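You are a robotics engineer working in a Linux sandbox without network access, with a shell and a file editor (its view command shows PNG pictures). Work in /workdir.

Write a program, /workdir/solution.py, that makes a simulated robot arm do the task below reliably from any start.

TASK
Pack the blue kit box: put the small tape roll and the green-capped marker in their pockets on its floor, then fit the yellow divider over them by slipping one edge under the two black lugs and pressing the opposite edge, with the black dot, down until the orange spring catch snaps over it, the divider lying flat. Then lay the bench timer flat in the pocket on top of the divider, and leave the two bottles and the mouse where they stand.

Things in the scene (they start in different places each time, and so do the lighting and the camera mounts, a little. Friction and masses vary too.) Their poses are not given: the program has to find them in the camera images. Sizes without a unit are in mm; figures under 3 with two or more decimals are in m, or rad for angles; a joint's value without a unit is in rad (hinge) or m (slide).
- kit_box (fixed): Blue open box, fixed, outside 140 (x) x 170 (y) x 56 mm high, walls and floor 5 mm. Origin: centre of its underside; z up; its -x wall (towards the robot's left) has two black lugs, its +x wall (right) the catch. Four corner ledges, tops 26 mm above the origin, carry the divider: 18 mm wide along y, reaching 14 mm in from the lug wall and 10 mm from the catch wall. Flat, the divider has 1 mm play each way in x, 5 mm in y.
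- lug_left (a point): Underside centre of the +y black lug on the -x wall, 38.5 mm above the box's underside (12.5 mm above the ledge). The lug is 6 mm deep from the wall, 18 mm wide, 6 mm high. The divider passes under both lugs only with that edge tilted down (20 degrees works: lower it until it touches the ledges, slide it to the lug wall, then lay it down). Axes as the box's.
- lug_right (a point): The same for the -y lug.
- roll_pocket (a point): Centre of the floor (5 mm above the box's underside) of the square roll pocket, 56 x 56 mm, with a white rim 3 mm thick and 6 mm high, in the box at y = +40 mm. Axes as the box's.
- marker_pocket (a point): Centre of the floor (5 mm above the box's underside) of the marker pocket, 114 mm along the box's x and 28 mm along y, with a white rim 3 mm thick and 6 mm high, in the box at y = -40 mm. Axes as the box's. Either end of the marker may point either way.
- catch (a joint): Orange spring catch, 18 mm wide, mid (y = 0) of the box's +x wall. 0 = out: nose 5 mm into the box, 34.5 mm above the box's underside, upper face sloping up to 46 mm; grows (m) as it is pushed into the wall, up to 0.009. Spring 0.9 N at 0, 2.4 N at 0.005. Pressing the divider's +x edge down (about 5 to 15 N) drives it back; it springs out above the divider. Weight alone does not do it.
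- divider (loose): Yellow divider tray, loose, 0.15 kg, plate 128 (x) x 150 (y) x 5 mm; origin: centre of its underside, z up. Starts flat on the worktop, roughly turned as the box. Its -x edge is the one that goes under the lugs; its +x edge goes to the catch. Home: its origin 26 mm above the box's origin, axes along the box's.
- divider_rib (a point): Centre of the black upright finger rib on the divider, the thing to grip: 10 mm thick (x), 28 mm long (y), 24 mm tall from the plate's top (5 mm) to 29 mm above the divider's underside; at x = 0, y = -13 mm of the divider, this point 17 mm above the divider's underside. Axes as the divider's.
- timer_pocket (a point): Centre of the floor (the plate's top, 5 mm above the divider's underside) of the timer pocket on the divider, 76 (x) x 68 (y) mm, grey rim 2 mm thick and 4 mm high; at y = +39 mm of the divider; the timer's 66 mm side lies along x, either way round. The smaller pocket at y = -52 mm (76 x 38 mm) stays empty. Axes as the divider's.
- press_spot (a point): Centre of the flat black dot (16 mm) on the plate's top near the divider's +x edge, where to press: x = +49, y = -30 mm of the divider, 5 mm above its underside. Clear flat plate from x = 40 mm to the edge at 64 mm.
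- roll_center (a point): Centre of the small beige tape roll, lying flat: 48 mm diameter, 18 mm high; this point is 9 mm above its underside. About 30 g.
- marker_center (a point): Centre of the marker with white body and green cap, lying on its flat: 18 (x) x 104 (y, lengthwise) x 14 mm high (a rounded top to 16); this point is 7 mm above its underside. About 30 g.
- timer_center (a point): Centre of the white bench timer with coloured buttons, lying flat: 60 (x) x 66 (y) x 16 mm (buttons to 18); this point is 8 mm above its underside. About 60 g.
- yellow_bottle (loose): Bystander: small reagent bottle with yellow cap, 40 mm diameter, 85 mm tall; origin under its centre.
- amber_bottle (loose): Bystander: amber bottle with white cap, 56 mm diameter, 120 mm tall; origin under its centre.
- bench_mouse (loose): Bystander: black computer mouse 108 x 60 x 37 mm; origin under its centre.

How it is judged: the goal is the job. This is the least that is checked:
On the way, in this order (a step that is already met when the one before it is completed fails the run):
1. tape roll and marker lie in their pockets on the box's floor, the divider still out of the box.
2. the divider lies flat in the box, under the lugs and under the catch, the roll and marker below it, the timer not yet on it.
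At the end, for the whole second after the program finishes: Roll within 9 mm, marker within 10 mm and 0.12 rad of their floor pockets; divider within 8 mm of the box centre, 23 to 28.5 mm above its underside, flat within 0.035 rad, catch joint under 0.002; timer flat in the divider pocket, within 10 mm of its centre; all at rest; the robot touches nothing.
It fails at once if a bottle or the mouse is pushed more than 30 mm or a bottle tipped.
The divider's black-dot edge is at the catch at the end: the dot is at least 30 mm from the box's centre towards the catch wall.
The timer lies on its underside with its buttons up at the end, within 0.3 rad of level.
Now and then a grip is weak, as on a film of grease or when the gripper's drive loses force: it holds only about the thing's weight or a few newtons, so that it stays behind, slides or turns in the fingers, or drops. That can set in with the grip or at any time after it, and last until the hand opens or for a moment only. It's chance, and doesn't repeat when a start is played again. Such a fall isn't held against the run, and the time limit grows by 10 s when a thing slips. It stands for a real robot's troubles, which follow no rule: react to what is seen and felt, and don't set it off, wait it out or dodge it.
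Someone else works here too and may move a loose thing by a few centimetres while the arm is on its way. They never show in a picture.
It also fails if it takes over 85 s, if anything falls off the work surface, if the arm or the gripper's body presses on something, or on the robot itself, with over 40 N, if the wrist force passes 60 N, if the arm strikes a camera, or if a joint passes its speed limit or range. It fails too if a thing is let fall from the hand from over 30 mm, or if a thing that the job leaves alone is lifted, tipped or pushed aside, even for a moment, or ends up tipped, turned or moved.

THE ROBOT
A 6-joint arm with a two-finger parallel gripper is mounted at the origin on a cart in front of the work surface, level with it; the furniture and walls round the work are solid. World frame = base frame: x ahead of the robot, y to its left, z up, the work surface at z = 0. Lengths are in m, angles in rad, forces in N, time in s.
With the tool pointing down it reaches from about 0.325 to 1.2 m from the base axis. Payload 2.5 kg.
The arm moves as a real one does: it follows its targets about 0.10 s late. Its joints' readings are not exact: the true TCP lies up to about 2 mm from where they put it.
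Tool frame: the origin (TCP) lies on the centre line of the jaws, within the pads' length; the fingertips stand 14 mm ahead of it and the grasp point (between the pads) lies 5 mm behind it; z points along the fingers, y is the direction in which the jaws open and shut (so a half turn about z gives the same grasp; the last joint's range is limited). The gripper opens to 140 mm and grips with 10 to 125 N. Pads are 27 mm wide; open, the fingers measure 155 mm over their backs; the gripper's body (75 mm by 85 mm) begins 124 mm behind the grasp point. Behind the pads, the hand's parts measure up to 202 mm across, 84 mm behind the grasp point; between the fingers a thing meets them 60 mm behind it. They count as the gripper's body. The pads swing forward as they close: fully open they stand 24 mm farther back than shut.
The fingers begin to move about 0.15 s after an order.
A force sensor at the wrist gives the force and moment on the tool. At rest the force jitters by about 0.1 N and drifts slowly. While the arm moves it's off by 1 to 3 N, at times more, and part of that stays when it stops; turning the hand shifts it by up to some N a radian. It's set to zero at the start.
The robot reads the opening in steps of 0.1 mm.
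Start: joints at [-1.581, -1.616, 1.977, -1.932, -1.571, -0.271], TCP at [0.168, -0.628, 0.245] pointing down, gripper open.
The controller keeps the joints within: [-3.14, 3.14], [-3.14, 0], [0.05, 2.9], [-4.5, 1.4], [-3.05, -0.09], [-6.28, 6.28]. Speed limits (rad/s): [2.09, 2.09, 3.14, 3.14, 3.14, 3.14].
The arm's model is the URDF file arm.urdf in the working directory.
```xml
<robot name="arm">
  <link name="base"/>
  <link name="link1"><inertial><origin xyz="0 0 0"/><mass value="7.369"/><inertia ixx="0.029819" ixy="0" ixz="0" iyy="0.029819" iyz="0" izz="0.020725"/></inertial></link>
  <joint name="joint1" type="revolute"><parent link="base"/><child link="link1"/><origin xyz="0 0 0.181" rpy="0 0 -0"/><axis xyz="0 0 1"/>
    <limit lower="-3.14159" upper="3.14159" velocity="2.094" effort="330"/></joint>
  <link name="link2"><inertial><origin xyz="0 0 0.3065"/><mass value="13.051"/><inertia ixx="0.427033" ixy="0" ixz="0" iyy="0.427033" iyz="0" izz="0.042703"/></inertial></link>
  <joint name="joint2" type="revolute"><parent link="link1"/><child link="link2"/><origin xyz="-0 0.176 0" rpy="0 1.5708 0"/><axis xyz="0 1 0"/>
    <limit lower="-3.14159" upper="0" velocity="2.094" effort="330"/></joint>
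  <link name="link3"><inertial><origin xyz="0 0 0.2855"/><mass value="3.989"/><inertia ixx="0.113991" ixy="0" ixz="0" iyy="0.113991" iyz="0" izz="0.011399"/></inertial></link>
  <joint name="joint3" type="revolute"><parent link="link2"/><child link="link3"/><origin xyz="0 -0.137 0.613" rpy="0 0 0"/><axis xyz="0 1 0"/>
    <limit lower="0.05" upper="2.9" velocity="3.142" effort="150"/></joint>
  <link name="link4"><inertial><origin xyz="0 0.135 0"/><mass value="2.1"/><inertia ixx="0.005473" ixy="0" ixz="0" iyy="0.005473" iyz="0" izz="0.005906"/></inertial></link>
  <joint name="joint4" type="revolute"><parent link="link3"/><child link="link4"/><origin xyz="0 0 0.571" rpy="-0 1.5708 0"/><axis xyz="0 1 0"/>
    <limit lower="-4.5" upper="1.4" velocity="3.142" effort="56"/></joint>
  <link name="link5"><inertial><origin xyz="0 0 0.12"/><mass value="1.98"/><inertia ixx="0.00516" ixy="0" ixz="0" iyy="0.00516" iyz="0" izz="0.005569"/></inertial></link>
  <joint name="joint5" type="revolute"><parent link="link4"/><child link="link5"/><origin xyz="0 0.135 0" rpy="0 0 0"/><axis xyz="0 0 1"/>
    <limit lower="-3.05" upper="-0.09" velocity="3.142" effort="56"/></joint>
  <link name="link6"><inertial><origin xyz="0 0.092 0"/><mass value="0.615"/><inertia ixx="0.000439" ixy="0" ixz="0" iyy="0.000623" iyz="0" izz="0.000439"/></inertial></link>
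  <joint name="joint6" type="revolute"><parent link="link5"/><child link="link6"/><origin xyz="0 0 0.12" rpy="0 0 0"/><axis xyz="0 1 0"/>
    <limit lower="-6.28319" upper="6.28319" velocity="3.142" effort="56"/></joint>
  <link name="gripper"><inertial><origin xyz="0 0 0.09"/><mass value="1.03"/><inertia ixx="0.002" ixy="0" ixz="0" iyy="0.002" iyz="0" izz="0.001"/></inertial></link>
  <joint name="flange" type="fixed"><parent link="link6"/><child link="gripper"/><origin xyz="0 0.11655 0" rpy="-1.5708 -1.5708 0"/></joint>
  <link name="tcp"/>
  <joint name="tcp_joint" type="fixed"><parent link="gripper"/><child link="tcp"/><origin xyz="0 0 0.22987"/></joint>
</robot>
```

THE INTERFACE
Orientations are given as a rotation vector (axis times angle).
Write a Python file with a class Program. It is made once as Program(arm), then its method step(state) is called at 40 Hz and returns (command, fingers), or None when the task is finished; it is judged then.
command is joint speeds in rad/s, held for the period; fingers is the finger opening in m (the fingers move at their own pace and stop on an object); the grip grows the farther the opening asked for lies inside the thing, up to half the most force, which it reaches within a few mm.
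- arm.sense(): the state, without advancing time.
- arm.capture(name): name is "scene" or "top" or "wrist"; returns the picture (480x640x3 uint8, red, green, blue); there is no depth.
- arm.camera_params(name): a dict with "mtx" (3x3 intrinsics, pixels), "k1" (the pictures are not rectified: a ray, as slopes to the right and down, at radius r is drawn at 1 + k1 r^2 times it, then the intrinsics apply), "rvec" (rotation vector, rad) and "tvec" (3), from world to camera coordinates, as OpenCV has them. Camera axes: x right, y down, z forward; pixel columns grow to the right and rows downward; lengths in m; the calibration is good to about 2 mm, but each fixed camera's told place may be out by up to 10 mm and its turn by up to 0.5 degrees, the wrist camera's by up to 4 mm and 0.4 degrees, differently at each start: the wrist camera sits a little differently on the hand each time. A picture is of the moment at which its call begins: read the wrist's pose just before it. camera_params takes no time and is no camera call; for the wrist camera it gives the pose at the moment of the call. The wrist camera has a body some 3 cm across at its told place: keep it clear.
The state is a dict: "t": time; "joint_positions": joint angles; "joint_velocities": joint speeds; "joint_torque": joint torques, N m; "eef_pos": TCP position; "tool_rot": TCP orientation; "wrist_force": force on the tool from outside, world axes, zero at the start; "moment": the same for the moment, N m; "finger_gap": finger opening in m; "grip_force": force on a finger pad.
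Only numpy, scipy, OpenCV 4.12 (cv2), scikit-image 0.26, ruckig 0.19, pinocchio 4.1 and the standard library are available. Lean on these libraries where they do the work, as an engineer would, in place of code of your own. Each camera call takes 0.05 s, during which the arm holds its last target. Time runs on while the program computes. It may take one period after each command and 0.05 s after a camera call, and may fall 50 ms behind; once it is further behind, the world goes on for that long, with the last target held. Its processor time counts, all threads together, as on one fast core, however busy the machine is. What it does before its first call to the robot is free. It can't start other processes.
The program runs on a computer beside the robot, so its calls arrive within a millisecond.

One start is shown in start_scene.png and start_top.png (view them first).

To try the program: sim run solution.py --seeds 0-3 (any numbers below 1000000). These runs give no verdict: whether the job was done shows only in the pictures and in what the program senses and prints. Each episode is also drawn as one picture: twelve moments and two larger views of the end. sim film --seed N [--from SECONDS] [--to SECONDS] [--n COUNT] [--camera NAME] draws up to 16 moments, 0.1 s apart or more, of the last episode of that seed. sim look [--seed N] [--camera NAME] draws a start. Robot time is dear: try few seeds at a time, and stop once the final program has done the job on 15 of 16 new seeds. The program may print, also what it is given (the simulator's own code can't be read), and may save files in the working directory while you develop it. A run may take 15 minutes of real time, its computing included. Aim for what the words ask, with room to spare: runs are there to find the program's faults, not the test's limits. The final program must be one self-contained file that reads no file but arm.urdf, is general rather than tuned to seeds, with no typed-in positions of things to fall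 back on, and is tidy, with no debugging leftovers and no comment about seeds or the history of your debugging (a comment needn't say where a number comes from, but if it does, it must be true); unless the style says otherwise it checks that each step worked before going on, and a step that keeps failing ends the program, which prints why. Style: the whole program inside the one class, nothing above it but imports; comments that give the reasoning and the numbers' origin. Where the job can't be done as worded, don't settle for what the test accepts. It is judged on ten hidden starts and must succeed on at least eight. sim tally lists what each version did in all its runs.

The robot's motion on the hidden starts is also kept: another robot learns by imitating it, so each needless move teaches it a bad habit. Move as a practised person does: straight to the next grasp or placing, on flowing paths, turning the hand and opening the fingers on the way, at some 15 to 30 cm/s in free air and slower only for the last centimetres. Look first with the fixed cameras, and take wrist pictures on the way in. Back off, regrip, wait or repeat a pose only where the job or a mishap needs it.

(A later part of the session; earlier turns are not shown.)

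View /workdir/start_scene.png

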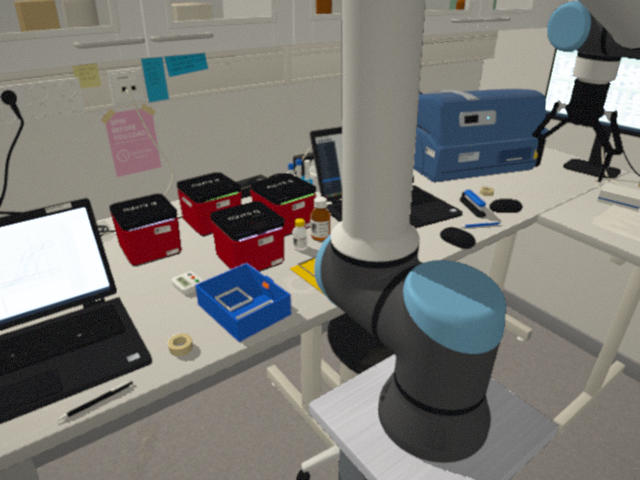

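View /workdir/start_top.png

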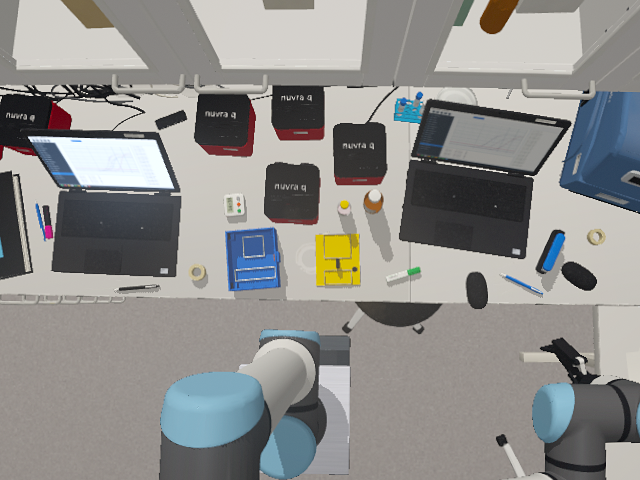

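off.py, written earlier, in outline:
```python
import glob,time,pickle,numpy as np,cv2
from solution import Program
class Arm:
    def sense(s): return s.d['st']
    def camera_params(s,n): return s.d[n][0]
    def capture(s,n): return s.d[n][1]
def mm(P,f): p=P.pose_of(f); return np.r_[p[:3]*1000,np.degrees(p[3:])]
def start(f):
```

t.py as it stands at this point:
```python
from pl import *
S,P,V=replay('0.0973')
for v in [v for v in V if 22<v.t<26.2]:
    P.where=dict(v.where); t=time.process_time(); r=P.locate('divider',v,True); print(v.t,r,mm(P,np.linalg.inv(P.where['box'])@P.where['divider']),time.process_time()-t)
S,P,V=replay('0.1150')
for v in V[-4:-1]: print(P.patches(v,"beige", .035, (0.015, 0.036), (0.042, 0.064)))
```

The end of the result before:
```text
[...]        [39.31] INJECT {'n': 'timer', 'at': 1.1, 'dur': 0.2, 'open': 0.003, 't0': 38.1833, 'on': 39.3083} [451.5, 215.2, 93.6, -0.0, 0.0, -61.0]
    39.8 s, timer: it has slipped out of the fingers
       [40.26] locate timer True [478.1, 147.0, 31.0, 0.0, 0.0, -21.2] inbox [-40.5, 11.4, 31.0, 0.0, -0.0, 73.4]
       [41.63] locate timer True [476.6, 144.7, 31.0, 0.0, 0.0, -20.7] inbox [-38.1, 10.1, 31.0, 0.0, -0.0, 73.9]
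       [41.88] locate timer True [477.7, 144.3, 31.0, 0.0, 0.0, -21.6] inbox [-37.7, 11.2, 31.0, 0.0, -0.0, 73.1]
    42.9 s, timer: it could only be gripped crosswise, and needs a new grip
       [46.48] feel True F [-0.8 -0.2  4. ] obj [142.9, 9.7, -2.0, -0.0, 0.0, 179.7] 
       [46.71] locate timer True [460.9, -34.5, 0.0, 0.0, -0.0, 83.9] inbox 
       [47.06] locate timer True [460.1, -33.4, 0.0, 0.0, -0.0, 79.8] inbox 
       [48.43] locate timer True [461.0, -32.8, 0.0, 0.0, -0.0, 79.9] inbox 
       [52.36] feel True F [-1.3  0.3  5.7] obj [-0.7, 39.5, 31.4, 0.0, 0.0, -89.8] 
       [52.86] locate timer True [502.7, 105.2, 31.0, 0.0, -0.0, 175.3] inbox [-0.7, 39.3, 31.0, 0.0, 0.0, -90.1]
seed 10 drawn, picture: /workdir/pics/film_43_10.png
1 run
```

```bash
cd /workdir; mkdir -p lk; for s in $(seq 100 169); do f=$(sim look --seed $s --camera top | sed 's/picture: //'); mv $f lk/$s.png; done; cat > t.py <<'E'
from off import *
bad=0
for f in sorted(glob.glob('lk/*.png')):
    a=Arm(); a.d=pickle.load(open('d/start_0.1082.pkl','rb')); a.d['top']=(a.d['top'][0],cv2.imread(f)[...,::-1].copy()); P=Program(a); P.fingers=.14
    try: P.survey()
    except Exception as e: print(f,'FAIL',e); continue
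    b=P.where['box'][:2,3]
    print(f[3:6],*[f'{k[0]} {mm(P,v)[[0,1,5]].round().astype(int)}' for k,v in P.where.items()],int((P.map.tall[:180,170:400]==0).sum()))
E
python3 t.py
```

```bash
cd /workdir; sed -n 1,520p solution.py
```

```text
100 b [455 137 -97] d [452 -95 -85] m [ 397 -307 -161] r [396 315   0] t [623 208 -80] 281
101 b [437 -97 -91] d [453 121 -94] m [ 373 -296  172] r [612 191   0] t [397 294 -96] 1806
102 b [447  95 -92] d [ 460 -140  -88] m [ 412 -332 -156] r [606 170   0] t [396 249 -77] 1714
103 b [ 440 -123  -86] d [434 119 -89] m [ 399 -331  165] r [387 292   0] t [ 588  206 -100] 2140
104 b [463 110 -95] d [ 455 -123  -92] m [ 415 -367  178] r [416 263   0] t [619 182 -90] 1991
105 b [457 114 -90] d [ 457 -144  -88] m [ 409 -358  176] r [623 174   0] t [397 264 -85] 1796
106 b [ 443 -112  -92] d [449 126 -96] m [ 371 -324 -174] r [611 204   0] t [ 386  311 -108] 2068
107 b [443 103 -87] d [ 441 -142  -83] m [ 384 -333  168] r [396 264   0] t [599 162 -94] 1814
108 b [467 105 -94] d [ 449 -147  -87] m [ 385 -320  174] r [421 271   0] t [ 622  173 -104] 2067
109 b [ 431 -135  -94] d [436 131 -91] m [ 366 -324 -160] r [402 296   0] t [592 179 -90] 2004
110 b [ 431 -101  -91] d [449 124 -90] m [ 380 -328  178] r [398 290   0] t [626 189 -81] 1638
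111 b [430  86 -87] d [ 440 -150  -83] m [ 394 -365  160] r [611 179   0] t [373 262 -78] 1670
112 b [428 106 -96] d [ 426 -138  -93] m [ 392 -327  171] r [389 252   0] t [615 179 -99] 1756
113 b [465 105 -91] d [462 -96 -97] m [ 395 -336 -167] r [656 172   0] t [432 283 -80] 1886
114 b [ 453 -120  -89] d [459 102 -91] m [ 389 -347 -167] r [608 191   0] t [399 272 -89] 1791
115 b [ 433 -142  -86] d [447 114 -92] m [ 380 -346 -175] r [630 186   0] t [ 394  266 -102] 1753
116 b [441 153 -86] d [436 -91 -91] m [ 393 -338 -162] r [628 209   0] t [401 308 -84] 1632
117 b [468  87 -94] d [ 453 -137  -94] m [ 411 -320 -175] r [421 273   0] t [625 162 -78] 2199
118 b [ 440 -128  -96] d [454 141 -86] m [ 385 -322  179] r [622 197   0] t [411 280 -80] 1759
119 b [448 136 -94] d [ 448 -119  -96] m [ 402 -312  168] r [595 195   0] t [400 289 -89] 2132
120 b [464 117 -88] d [459 -96 -92] m [ 401 -311 -178] r [611 194   0] t [412 292 -98] 2148
121 b [449 123 -89] d [445 -88 -92] m [ 395 -291 -172] r [604 205   0] t [387 303 -89] 2000
122 b [462 119 -94] d [ 464 -104  -95] m [ 400 -303  173] r [631 192   0] t [415 289 -85] 1776
123 b [ 458 -106  -96] d [471 108 -94] m [ 401 -314 -162] r [631 195   0] t [433 289 -99] 1792
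124 b [ 430 -123  -87] d [431 108 -90] m [ 372 -340 -172] r [604 151   0] t [372 257 -75] 2082
125 b [474  98 -97] d [ 457 -123  -87] m [ 419 -361  165] r [620 170   0] t [415 267 -99] 542
126 b [450 148 -83] d [ 452 -116  -84] m [ 408 -337  166] r [396 308   0] t [642 204 -97] 1391
127 b [455  95 -85] d [ 456 -124  -86] m [ 405 -328 -175] r [630 171   0] t [ 402  279 -105] 1686
128 b [ 459 -111  -91] d [464 126 -84] m [ 427 -350 -161] r [611 191   0] t [408 297 -76] 1641
129 b [ 440 -105  -87] d [441 119 -94] m [ 380 -304 -164] r [611 180   0] t [395 288 -98] 1921
130 b [ 469 -106  -91] d [463 122 -90] m [ 408 -291 -175] r [626 216   0] t [ 400  297 -107] 2039
131 b [472 106 -97] d [ 455 -110  -91] m [ 395 -333 -158] r [622 166   0] t [435 275 -98] 2131
132 b [ 465 -101  -87] d [465 147 -86] m [ 413 -309 -161] r [629 210   0] t [421 310 -87] 1908
133 b [445 111 -89] d [ 440 -128  -84] m [ 397 -350 -167] r [595 172   0] t [391 282 -79] 1896
134 b [ 430 -125  -87] d [440 103 -89] m [ 379 -339  165] r [381 270   0] t [602 156 -98] 1898
135 b [472 103 -85] d [ 460 -129  -92] m [ 420 -346 -156] r [647 169   0] t [429 279 -91] 2008
136 b [457 105 -94] d [ 459 -108  -96] m [ 402 -314 -178] r [428 288   0] t [625 189 -76] 1751
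137 b [463 103 -88] d [ 458 -123  -91] m [ 411 -359 -169] r [406 285   0] t [619 198 -81] 1840
138 b [442 129 -85] d [ 441 -109  -96] m [ 378 -324  171] r [628 197   0] t [397 286 -94] 1667
139 b [437 111 -98] d [ 433 -137  -96] m [ 387 -355 -178] r [400 268   0] t [ 630  159 -103] 1882
140 b [459 141 -95] d [452 -94 -95] m [ 395 -311  159] r [614 197   0] t [421 299 -85] 1944
141 b [431 -98 -96] d [436 159 -94] m [ 385 -307  171] r [590 220   0] t [393 312 -94] 1760
142 b [441 -86 -85] d [433 129 -95] m [ 387 -299 -167] r [596 196   0] t [395 309 -85] 1845
143 b [459 123 -88] d [ 463 -109  -95] m [ 423 -322 -177] r [403 268   0] t [628 174 -89] 1863
144 b [ 443 -126  -95] d [450 114 -86] m [ 386 -305 -165] r [386 287   0] t [600 201 -85] 1733
145 b [477 119 -96] d [473 -97 -88] m [ 414 -343 -175] r [636 199   0] t [442 292 -89] 2008
146 b [452 108 -91] d [ 456 -129  -86] m [ 403 -315 -169] r [384 286   0] t [620 179 -94] 1964
147 b [ 440 -113  -90] d [440 148 -87] m [ 373 -341  162] r [370 305   0] t [623 192 -82] 2036
148 b [ 458 -120  -89] d [464 102 -95] m [ 400 -354 -156] r [616 178   0] t [420 264 -94] 1946
149 b [443 111 -89] d [ 439 -123  -86] m [ 391 -348 -170] r [639 185   0] t [407 295 -85] 1869
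150 b [439 120 -93] d [ 446 -118  -96] m [ 399 -349 -175] r [618 188   0] t [392 274 -85] 1746
151 b [ 465 -132  -90] d [468 103 -85] m [ 418 -363  177] r [658 158   0] t [417 262 -96] 1877
152 b [ 451 -110  -91] d [453 114 -94] m [ 404 -350 -160] r [645 175   0] t [417 295 -81] 1765
153 b [457 130 -87] d [442 -88 -90] m [ 403 -326  170] r [604 208   0] t [390 309 -80] 2118
154 b [453 127 -96] d [ 449 -124  -86] m [ 388 -350 -172] r [611 203   0] t [399 290 -89] 1870
155 b [459 142 -90] d [448 -96 -87] m [ 384 -325 -162] r [414 299   0] t [ 654  183 -101] 1705
156 b [ 433 -118  -97] d [434  95 -87] m [ 398 -349  173] r [606 164   0] t [ 381  284 -103] 1826
157 b [443 -94 -95] d [445 146 -88] m [ 402 -301 -159] r [405 292   0] t [ 634  182 -102] 1763
158 b [443 -89 -91] d [454 141 -86] m [ 366 -302  171] r [412 296   0] t [ 629  199 -108] 1854
159 b [ 444 -137  -93] d [438 105 -84] m [ 391 -349 -171] r [621 176   0] t [379 254 -80] 2071
160 b [ 430 -130  -88] d [427 117 -97] m [ 377 -342 -155] r [377 275   0] t [579 177 -87] 1839
161 b [ 439 -113  -91] d [433 147 -93] m [ 394 -331 -164] r [584 220   0] t [381 312 -87] 1918
162 b [ 434 -128  -87] d [439  96 -96] m [ 395 -365 -169] r [611 164   0] t [ 404  262 -107] 1795
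163 b [433  91 -86] d [ 427 -126  -95] m [ 378 -339  172] r [612 177   0] t [ 385  276 -107] 1989
164 b [431 116 -96] d [425 -95 -98] m [ 384 -319  178] r [379 284   0] t [630 182 -85] 1661
165 b [470 122 -85] d [ 470 -124  -85] m [ 412 -308 -178] r [628 194   0] t [ 436  290 -102] 1766
166 b [ 464 -103  -95] d [467 120 -96] m [ 410 -295  158] r [428 294   0] t [637 202 -87] 2006
167 b [436 118 -97] d [ 437 -120  -88] m [ 366 -325  176] r [392 286   0] t [603 171 -85] 1928
168 b [459 110 -89] d [ 455 -114  -92] m [ 380 -339  163] r [418 306   0] t [ 659  204 -108] 1785
169 b [460 124 -88] d [ 449 -131  -89] m [ 397 -352 -160] r [404 292   0] t [655 168 -78] 459
```

```text
from types import SimpleNamespace

import cv2
import numpy as np
import pinocchio as pin
import ruckig
from scipy.optimize import least_squares


class Program:
    """Packs the kit box: marker, roll, divider, timer.

    The top camera gives the layout. Wrist pictures taken on the way in give the
    last millimetre, and the wrist force gives the moment of each set-down.

    Frames are 4x4 matrices. A thing's frame is at the centre of its underside,
    z up. The hand frame is the tool frame turned half about x, so that its z is
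    up too: the jaws close along its y and the camera is on its +x side.
    A pose is a frame written as (x, y, z, roll, pitch, yaw).
    """

    DT = 0.025
    TRIES = 5
    FLIP = np.diag([1.0, -1.0, -1.0, 1.0])      # tool frame <-> hand frame

    # Speeds, m/s. Fingertips on a hard surface load the arm by about 45 N/mm
    # and the arm lags 0.1 s, so contact is sought at a creep.
    FAST, NEAR, CREEP = 0.27, 0.09, 0.006
    TOUCH, BUMP = 3.5, 14.0     # N; the sensor is off by up to 5 N in fast moves

    # From the task's description of the box and the divider.
    WALL, FLOOR, LEDGE, PLATE = 0.056, 0.005, 0.026, 0.005
    DOT = (0.049, -0.030, PLATE)
    # Height of the fingertips, or of the load, when crossing the bench.
    CROSSING = WALL + 0.022
    # The devices and bottles behind the box are up to 0.13 m high.
    TALL = 0.14

    # width: between the jaws. half: half size in x and y. top: its height.
    # tips: fingertip height above its underside, just over its pocket's rim.
    # spot, turn: where and how the hand stands in the thing's frame.
    # pocket, play: its pocket's floor centre, and the room it has there.
    THINGS = {
        "marker": SimpleNamespace(
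            width=0.018, half=(0.009, 0.052), top=0.016, tips=0.0065, spot=(0, 0),
            turn=np.pi / 2, pocket=(0, -0.040, FLOOR), play=(0.005, 0.005)),
        "roll": SimpleNamespace(
            width=0.048, half=(0.024, 0.024), top=0.018, tips=0.0065, spot=(0, 0),
            turn=0.0, pocket=(0, 0.040, FLOOR), play=(0.004, 0.004)),
        "timer": SimpleNamespace(
            width=0.066, half=(0.030, 0.033), top=0.018, tips=0.0055, spot=(0, 0),
            turn=0.0, pocket=(0, 0.039, PLATE), play=(0.005, 0.004)),
        "divider": SimpleNamespace(
            width=0.010, half=(0.064, 0.075), top=0.029, tips=0.010, spot=(0, -0.013),
            turn=np.pi / 2),
    }

    # Hue (degrees), saturation and value ranges once the worktop is made white.
    COLOURS = {
        "blue": ((195, 245), (0.30, 1), (0.18, 9)),
        "yellow": ((40, 76), (0.42, 1), (0.25, 9)),
        "beige": ((28, 76), (0.11, 0.42), (0.30, 9)),
        "green": ((105, 170), (0.25, 1), (0.20, 9)),
        "orange": ((3, 34), (0.32, 1), (0.30, 9)),
        "display": ((45, 115), (0.08, 0.36), (0.30, 9)),
        "red": ((-25, 38), (0.28, 1), (0.15, 9)),
    }
    # Measured in wrist pictures: the marker's cap along its y, the timer's
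    # buttons and display, and how far the fingertips show towards the camera.
    CAP = (0.013, 0.052)
    ORANGE_BUTTON, GREEN_BUTTON, DISPLAY = (0.0127, 0), (0.0127, -0.0192), (-0.013, 0)
    TIP_FRONT = 0.013

    class Mishap(Exception):
        """A step went wrong in a way that another try may mend."""

    class GiveUp(Exception):
        """The job cannot go on."""

    def __init__(self, arm):
        self.arm = arm
        self.model = pin.buildModelFromUrdf("arm.urdf")
        self.data = self.model.createData()
        self.tcp = self.model.getFrameId("tcp")
        self.shapes = self.make_shapes()
        self.job = self.run()
        self.state = None
        self.moves = []
        self.pace = 1.0             # rate of the moves' clock, for braking
        self.held = None            # name of the thing in the fingers
        self.width = 0.0            # what the fingers last went to grip measures
        self.shaky = False          # its grip has wavered, so it may have shifted
        self.box_measured = False
        self.where = {}             # name -> last known frame
        self.mount = np.eye(4)      # the hand as the told wrist camera sees it
        self.tip_edges = []

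    def step(self, state):
        if self.state is None:
            self.joints = np.array(state["joint_positions"])
            self.rest = self.pose_of(self.hand(state))
            self.fingers = state["finger_gap"]
            self.calm_force = np.array(state["wrist_force"])
        self.state = state
        self.force = state["wrist_force"] - self.calm_force
        try:
            next(self.job)
        except StopIteration:
            return None
        except self.GiveUp as why:
            print(f"Stopped at {state['t']:.1f} s: {why}")
            return None
        for move in self.moves:
            move.time += self.pace * self.DT
        self.rest = self.rest + sum(m.delta for m in self.moves if self.left(m) <= 0)
        self.moves = [m for m in self.moves if self.left(m) > 0]
        return self.joint_speeds(self.frame_of(self.pose())), self.fingers

    # ------------------------------------------------------------------ the job

    def run(self):
        self.survey()
        yield from self.persist("marker", self.pack)
        yield from self.persist("roll", self.pack)
        yield from self.persist("divider", self.hook_divider)
        yield from self.persist("divider", self.press_divider)
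        yield from self.persist("timer", self.pack)
        yield from self.settle()

    def persist(self, name, action):
        """Try an action until it works, finding the thing anew after a mishap."""
        for attempt in range(self.TRIES):
            try:
                if attempt:
                    yield from self.recover(name)
                yield from action(name)
                return
            except self.Mishap as what:
                self.report(name, what)
        raise self.GiveUp(f"the {name} went wrong {self.TRIES} times")

    def report(self, name, what):
        print(f"{self.state['t']:.1f} s, {name}: {what}")

    def recover(self, name):
        """Stop, put back what is still in the hand, and find the thing again."""
        yield from self.brake()
        if self.held:
            yield from self.put_back(name)
        # Look from here, then from over the walls with the fingers out of the
        # way, then from high up, and last with the top camera.
        for tips, gap in ((0, self.width + 0.012), (self.CROSSING, 0.09), (0.20, 0.12)):
            if self.rise(tips + self.tip_reach(0)):
                yield from self.settle(guard=False)
            self.fingers = max(gap, self.state["finger_gap"])
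            yield from self.wait(lambda: self.state["finger_gap"] > gap - 0.002, 1.0, guard=False)
            view = self.wrist_view()
            if self.locate(name, view, lost=True):
                return
            if name == "roll" and tips:
                yield from self.topple_roll(view)
        # Farther off than it could have rolled, it would be a look-alike.
        guesses = [guess for guess in self.guesses(name, self.view("top"), lost=True)
                   if self.apart(guess, self.where[name]) < 0.35]
        if not guesses:
            raise self.GiveUp(f"the {name} is nowhere to be seen the right way up")
        self.where[name] = min(guesses, key=lambda guess: self.apart(guess, self.where[name]))

    def pack(self, name):
        """Take the marker, the roll or the timer to its pocket."""
        if self.in_pocket(name):
            yield from self.lift(self.CROSSING + self.tip_reach(0), guard=False)
            return
        thing = self.THINGS[name]
        yield from self.pick(name)
        if self.width != thing.width:
            raise self.Mishap("it could only be gripped crosswise, and needs a new grip")
        height = self.CROSSING + self.grasp[2, 3]
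        yield from self.lift(height)
        yield from self.cross(self.above(self.placing(name), height))
        if not self.box_measured:
            yield from self.measure_box(name)
        yield from self.set_down(self.placing(name))
        yield from self.release(thing.width + 0.010)
        yield from self.lift(self.CROSSING + self.tip_reach(0), guard=False)
        view = self.wrist_view()
        if name != "timer":     # the clearest view of the box there is
            self.locate("box", view)
        if not (self.locate(name, view) and self.in_pocket(name)):
            raise self.Mishap("it is not seen in its pocket")

    def measure_box(self, name):
        """On the first way in, aim between the walls from a picture at speed, which
        is blurred by a few mm, and then into the pocket from one on the way down."""
        for height in (0.032, None):
            yield from self.look_for("box")
            goal = self.placing(name)
            yield from self.line_up(goal)
            if height:
                self.descend(goal[2] + height, self.FAST)
                yield from self.wait(lambda: self.left() < 0.2)
        self.box_measured = True

    def pocket(self, name):
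        return self.where["divider" if name == "timer" else "box"] @ self.frame(self.THINGS[name].pocket)

    def placing(self, name):
        """The hand's pose with the thing in its pocket. The jaws lie along the
        box's x, where there is room for them, except on the marker."""
        pose = self.pose_of(self.pocket(name))
        yaw = self.handy(pose[5] + (0 if name == "marker" else np.pi / 2))
        return np.r_[pose[:2], pose[2] + self.grasp[2, 3], 0, 0, yaw]

    def in_pocket(self, name):
        thing = self.THINGS[name]
        seen = np.linalg.inv(self.pocket(name)) @ self.where[name]
        outline = np.zeros((1, 3)) if name == "roll" else self.block(thing.half, 0, 0)
        size = np.array(thing.half[::-1]) * (name != "roll")     # long side along x
        spare = size + thing.play - np.abs(self.apply(seen, outline)[:, :2])
        return bool(np.all(spare > 0.001))      # any closer, it might be on the rim

    def hook_divider(self, name):
        """Slip the divider's edge under the lugs and lean it on the catch."""
        if self.divider_hooked():
            yield from self.lift(self.rib_clearance(), guard=False)
            return
        steep, leaning = np.radians(20), np.radians(6.5)
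        # The edge's lower corner comes down between the lugs (to x = -59 mm, plus
        # 1.7 mm for the tilted plate's thickness) and the ledges' end (-51 mm).
        entry = (-0.0545, self.LEDGE)
        yield from self.pick(name)
        x, z = self.edge_in_box()
        if self.over_box(self.where[name][:3, 3]) and x < entry[0] and z < self.LEDGE + 0.010:
            # A failed try has left its edge partly under a lug: draw it out first.
            self.move(np.r_[(entry[0] - x) * self.where[name][:3, 0], 0, 0, 0], self.NEAR / 3)
            yield from self.settle()
        over = self.hooking((entry[0], self.CROSSING), steep)
        yield from self.lift(over[2])
        yield from self.cross(over)
        self.check_divider_grip()

        goal = self.hooking(entry, steep)
        yield from self.line_up(goal)
        yield from self.set_down(goal)
        if self.shaky or abs(self.edge_in_box()[1] - self.LEDGE) > 0.003:
            self.check_divider_grip()
            if abs(self.edge_in_box()[1] - self.LEDGE) > 0.004:
                raise self.Mishap("its edge has not come down on the ledges")
        try:
            # Slide just clear of the ledges until the upper corner meets the wall.
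            self.move([0, 0, 0.0007, 0, 0, 0], self.NEAR)
            yield from self.feel(-self.where["box"][:3, 0], 0.0062, 0.006)
            # Turn about the edge. A straight move cuts the arc by 0.5 mm towards
            # the ledges and the wall, so the edge is kept off both.
            x, z = self.edge_in_box()
            self.move(self.hooking((x + 0.0004, z + 0.0002), leaning) - self.goal(), self.NEAR / 1.5)
            yield from self.settle()
        except self.Mishap as what:
            if not self.held:
                raise
            # It rests on the ledges and can't be lifted from under the lugs:
            # let go, and see how it lies.
            self.report(name, what)
        yield from self.release(0.030)
        yield from self.lift(self.rib_clearance(), guard=False)
        if not (self.locate(name, self.wrist_view()) and self.divider_hooked()):
            raise self.Mishap("its edge is not seen under the lugs")

    def hooking(self, edge, tilt):
        """The hand's pose with the divider's lug edge at (x, z) of the box."""
        pivot = self.frame((edge[0], 0, edge[1]), pitch=-tilt)
        return self.pose_of(self.where["box"] @ pivot @ self.frame((0.064, 0, 0)) @ self.grasp)

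    def edge_in_box(self):
        divider = self.frame_of(self.goal()) @ np.linalg.inv(self.grasp)
        return self.apply(np.linalg.inv(self.where["box"]) @ divider, (-0.064, 0, 0))[[0, 2]]

    def rib_clearance(self):
        """Hand height that passes over the rib of the divider leaning on the catch."""
        return self.LEDGE + 0.008 + self.THINGS["divider"].top + 0.010 + self.tip_reach(0)

    def check_divider_grip(self):
        """Measure how the divider sits in the fingers; small slips are allowed for."""
        view = self.wrist_view()
        carried = view.hand @ np.linalg.inv(self.grasp)
        # The pads fix all but sliding along y and z and turning about x.
        seen, _ = self.fit(view, self.shapes["divider"], carried,
                           (0.001, 0.01, 0.01, 0.2, 0.005, 0.02), (30, 12, 5, 3))
        if seen is None:
            raise self.Mishap("it is not seen where the fingers should hold it")
        slip = self.pose_of(np.linalg.inv(carried) @ seen)
        turn, shift = abs(slip[3]), np.linalg.norm(slip[:3])
        self.firm, self.shaky = self.state["grip_force"], False
        if turn > 0.025 or shift > 0.0016:      # less is the picture's own error
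            self.grasp = np.linalg.inv(seen) @ view.hand
        if turn > 0.07 or shift > 0.008:
            raise self.Mishap("it has slipped in the fingers")

    def divider_in_box(self):
        return self.pose_of(np.linalg.inv(self.where["box"]) @ self.where["divider"])

    def divider_hooked(self):
        """Hooked, its centre is at most 8 mm over the ledges; on top of the lugs
        or of a wall it is 15 mm or more over them."""
        x, y, z, _, _, yaw = self.divider_in_box()
        return abs(x) < 0.004 and abs(y) < 0.008 and abs(yaw) < 0.06 and z < self.LEDGE + 0.0125

    def press_divider(self, name):
        """Press the dot with shut fingers until the plate lies on all four ledges."""
        if not self.divider_hooked():
            yield from self.hook_divider(name)
        box, (_, y, z, *_) = self.where["box"], self.divider_in_box()
        dot = self.pose_of(box @ self.frame((self.DOT[0], self.DOT[1] + y, 0), yaw=np.pi / 2))
        home = self.LEDGE + self.PLATE + self.tip_reach(0)
        # The dot is 113 mm from the pivot and the plate's centre 64 mm.
        raised = max(z - self.LEDGE, 0) * 113 / 64
        self.fingers = 0.0
        self.rise(self.rib_clearance())
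        yield from self.cross(self.above(dot, self.goal()[2]))
        self.descend(home + raised + 0.003, self.NEAR)
        yield from self.wait(lambda: self.left() < 0.1)
        # The catch yields to 15 N at most, so 18 N is the ledges, or a jam.
        met = yield from self.feel((0, 0, -1), raised, 0.007, speed=0.016, limit=18.0)
        low = self.pose()[2] < home + 0.003
        yield from self.lift(self.CROSSING + self.tip_reach(0), guard=False)
        seen = self.locate(name, self.wrist_view())
        if not (met and low and seen and self.divider_in_box()[2] < self.LEDGE + 0.005):
            raise self.Mishap("it has not stayed down under the catch")
        self.seat_divider()

    def seat_divider(self):
        """Latched, it is flat on the ledges; only x, y and yaw are taken as seen."""
        x, y, _, _, _, yaw = self.divider_in_box()
        self.where["divider"] = self.where["box"] @ self.frame((x, y, self.LEDGE), yaw=yaw)

    # ---------------------------------------------------------------- handling

    def pick(self, name):
        """Go to the thing, following it with the wrist camera, and grip it."""
        thing = self.THINGS[name]
        goal, gap, self.width = self.choose_grasp(name)
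        hover = thing.top - thing.tips + 0.020      # tips 20 mm above its top
        if np.linalg.norm((goal - self.goal())[:2]) > 0.015:
            height = max(self.CROSSING + self.tip_reach(0), goal[2] + hover)
            yield from self.lift(height, guard=False)
            yield from self.cross(self.above(goal, height), gap)
        else:
            yield from self.lift(goal[2] + hover, guard=False)
        self.fingers = gap
        # Someone may move it meanwhile: go on only once a picture from close
        # by agrees with where the hand is heading.
        for look in range(5):
            yield from self.look_for(name)
            goal, self.fingers, self.width = self.choose_grasp(name, goal[5])
            shift = yield from self.line_up(goal)
            if look and shift < 0.004:
                break
            self.descend(goal[2] + hover, self.FAST)
            yield from self.wait(lambda: self.left() < 0.2)
        else:
            raise self.Mishap("it does not keep still")
        self.move(goal - self.goal(), self.NEAR)
        # The fingers start 0.15 s after the order, when the arm has caught up.
        yield from self.wait(lambda: self.left() < 0.03)
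        self.fingers = self.width - 0.003      # gives a grip of 20 to 35 N
        gripped = yield from self.wait(lambda: self.state["grip_force"] > 10, 0.55, False)
        yield from self.wait(lambda: False, 0.1, False)
        if not gripped or abs(self.state["finger_gap"] - self.width) > 0.004:
            raise self.Mishap("the grip is weak, or not on it")
        self.held, self.firm, self.shaky = name, self.state["grip_force"], False
        if not self.over_box(goal[:3]):
            self.bench[name] = self.where[name]
        self.grasp = np.linalg.inv(self.where[name]) @ self.frame_of(goal)

    def look_for(self, name):
        if not self.locate(name, self.wrist_view()):
            yield from self.settle()        # a finger may have been hiding it
            if not self.locate(name, self.wrist_view()):
                raise self.Mishap(f"the {name} is not where it was last seen")

    def choose_grasp(self, name, chosen=None):
        """The gripping pose, the opening to arrive with and the width gripped,
        clear of neighbours. chosen is the heading of an earlier choice."""
        thing = self.THINGS[name]
        boxed = self.over_box(self.where[name][:3, 3])      # then keep well over the rims
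        spot = (*thing.spot, thing.tips + 0.002 * boxed + self.tip_reach(thing.width))
        pose = self.pose_of(self.where[name] @ self.frame(spot, yaw=thing.turn))
        if name != "divider":
            pose[5] = self.handy(pose[5])
        grips, ends, enough = [(pose[5], thing.width)], [pose[5]], 0.008
        if name == "roll":
            # Any heading will do. At first take one that the hand turns through
            # anyway, with room to spare; keep to it unless it gets tight.
            ends = [chosen] * 2
            if chosen is None:
                ends, enough = [self.goal()[5], self.pose_of(self.where["box"])[5] + np.pi / 2], 0.035
            grips = [(self.handy(ends[1] + turn), thing.width) for turn in np.arange(12) * np.pi / 12]
        elif name == "timer" and boxed:
            grips.append((self.handy(pose[5] + np.pi / 2), 2 * thing.half[0]))
        options = []
        for spare in (0.024, 0.012, 0.007):
            for heading, width in grips:
                option = np.r_[pose[:5], heading]
                room = min(self.room_to_grip(name, option, width + spare), enough)
                turning = np.sum(np.abs(heading - np.array(ends))) + 0.1 * abs(heading - ends[-1])
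                # Room counts most, and under 2 mm of it overrides all else.
                merit = room + 0.3 * spare - 0.006 * turning + 10 * min(room - 0.002, 0)
                options.append((merit, room, option, width + spare, width))
        _, room, *grasp = max(options, key=lambda option: option[0])
        if boxed and room < -0.002:
            raise self.GiveUp(f"the {name} has fallen where the fingers can't get round it")
        return grasp

    def set_down(self, goal):
        """Lower, slowly past the height of the rims, until the support is felt."""
        self.descend(goal[2] + 0.012, self.FAST)
        yield from self.wait(lambda: self.left() < 0.12)
        # After a wavering grip the thing may hang up to a centimetre lower.
        speed = 2 * self.CREEP if self.shaky else self.NEAR / 3
        yield from self.feel((0, 0, -1), self.goal()[2] - goal[2] - 0.0022, 0.006, speed)

    def release(self, gap):
        name, self.held = self.held, None
        self.where[name] = self.hand(self.state) @ np.linalg.inv(self.grasp)
        self.fingers = gap
        # By the time the arm answers the next order they are fully clear.
        free = self.width + 0.002
        if not (yield from self.wait(lambda: self.state["finger_gap"] > free, 1.0, False)):
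            raise self.GiveUp("the fingers do not open")

    def put_back(self, name):
        """Return a badly held thing to the bench so that it can be gripped anew."""
        # For the timer, the place that the divider has left is the roomiest.
        goal = self.pose_of(self.bench["divider" if name == "timer" else name] @ self.grasp)
        if name != "divider":
            goal[5] = self.handy(goal[5])
        if np.linalg.norm((goal - self.goal())[:2]) > 0.015:
            height = max(self.goal()[2], goal[2] + self.CROSSING + 0.02)
            yield from self.lift(height, guard=False)
            yield from self.cross(self.above(goal, height))
        else:
            yield from self.line_up(goal)
        yield from self.set_down(goal)
        yield from self.release(self.width + 0.012)

    def topple_roll(self, view):
        """If the roll has landed on its edge, push it over with shut fingers."""
        floor = self.support(self.where["roll"][:3, 3], "roll")
        for centre, angle in self.patches(view, "beige", floor + 0.030, (0.015, 0.036), (0.042, 0.064)):
            # Push 38 mm up its 48 mm face, from 30 mm off to its middle, with the
            # pads' backs or their edges, and if possible towards the box's centre.
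            across, pushes = np.r_[-np.sin(angle), np.cos(angle), 0, 0, 0, 0], []
            for heading in (angle, angle + np.pi / 2):
                end = np.r_[centre, floor + 0.038 + self.tip_reach(0), 0, 0, self.handy(heading)]
                pushes += [(end + side * across, end) for side in (-0.030, 0.030)]
            pushes = [push for push in pushes if all(self.room_to_grip("roll", pose, 0) > 0.002 for pose in push)]
            if not pushes:
                continue
            start, end = max(pushes, key=lambda push: self.apart(self.frame_of(push[0]), self.where["box"]))
            self.fingers = 0.0
            yield from self.cross(self.above(start, self.goal()[2]))
            yield from self.wait(lambda: self.state["finger_gap"] < 0.002 and self.left() < 0.1, 1.0)
            self.descend(start[2], self.NEAR)
            yield from self.wait(lambda: self.left() < 0.1)
            self.move(end - start, self.NEAR / 2)
            yield from self.settle()
            yield from self.lift(self.CROSSING + self.tip_reach(0))
            self.where["roll"] = self.lying(self.frame_of(end), "roll")
            raise self.Mishap("it stood on its edge and has been pushed over")

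    # ------------------------------------------------------------------ motion
    # The hand's pose is the sum of overlapping jerk-limited moves, so a lift, a
    # crossing, a correction and a descent flow into each other.

    def move(self, delta, speed, bow=(0, 0)):
        """Start a move by delta; bow bends its middle sideways."""
        delta, bow = np.array(delta, float), np.r_[bow, 0, 0, 0, 0]
        # A radian counts as 0.17 m, which keeps turning under 1.6 rad/s.
        length = max(np.hypot(np.linalg.norm(delta[:3]), 3 * np.linalg.norm(bow)),
                     0.17 * np.linalg.norm(delta[3:]), 1e-6)
        limits = ruckig.InputParameter(1)
        limits.target_position = [length]
        limits.max_velocity, limits.max_acceleration, limits.max_jerk = [speed], [0.8], [6.0]
        profile = ruckig.Trajectory(1)
        ruckig.Ruckig(1).calculate(limits, profile)
        move = SimpleNamespace(delta=delta, bow=bow, length=length, profile=profile, time=0.0)
        self.moves.append(move)
        return move

    def left(self, move=None):
        """Time left of one move, or of them all."""
        return max((m.profile.duration - m.time for m in ([move] if move else self.moves)), default=0)

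    def pose(self):
        pose = self.rest.copy()
        for move in self.moves:
            done = move.profile.at_time(move.time)[0][0] / move.length
            pose += done * move.delta + 4 * done * (1 - done) * move.bow
        return pose

    def goal(self):
        return self.rest + sum(move.delta for move in self.moves)

    def joint_speeds(self, hand):
        """Speeds that bring the controller's joint target to this hand frame."""
        tool, joints = hand @ self.FLIP, self.joints.copy()
        for _ in range(2):
            jacobian = pin.computeFrameJacobian(
                self.model, self.data, joints, self.tcp, pin.LOCAL_WORLD_ALIGNED)
            pin.framesForwardKinematics(self.model, self.data, joints)
            now = self.data.oMf[self.tcp]
            error = np.r_[tool[:3, 3] - now.translation, pin.log3(tool[:3, :3] @ now.rotation.T)]
            joints += np.linalg.solve(jacobian, error)
        speeds = (joints - self.joints) / self.DT
        speeds /= max(1, np.max(np.abs(speeds) / (0.85 * self.model.velocityLimit)))
        self.joints = self.joints + speeds * self.DT
        return speeds

    def wait(self, done, timeout=np.inf, guard=True):
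        """Let time pass until done(), watching for a drop or a knock."""
```

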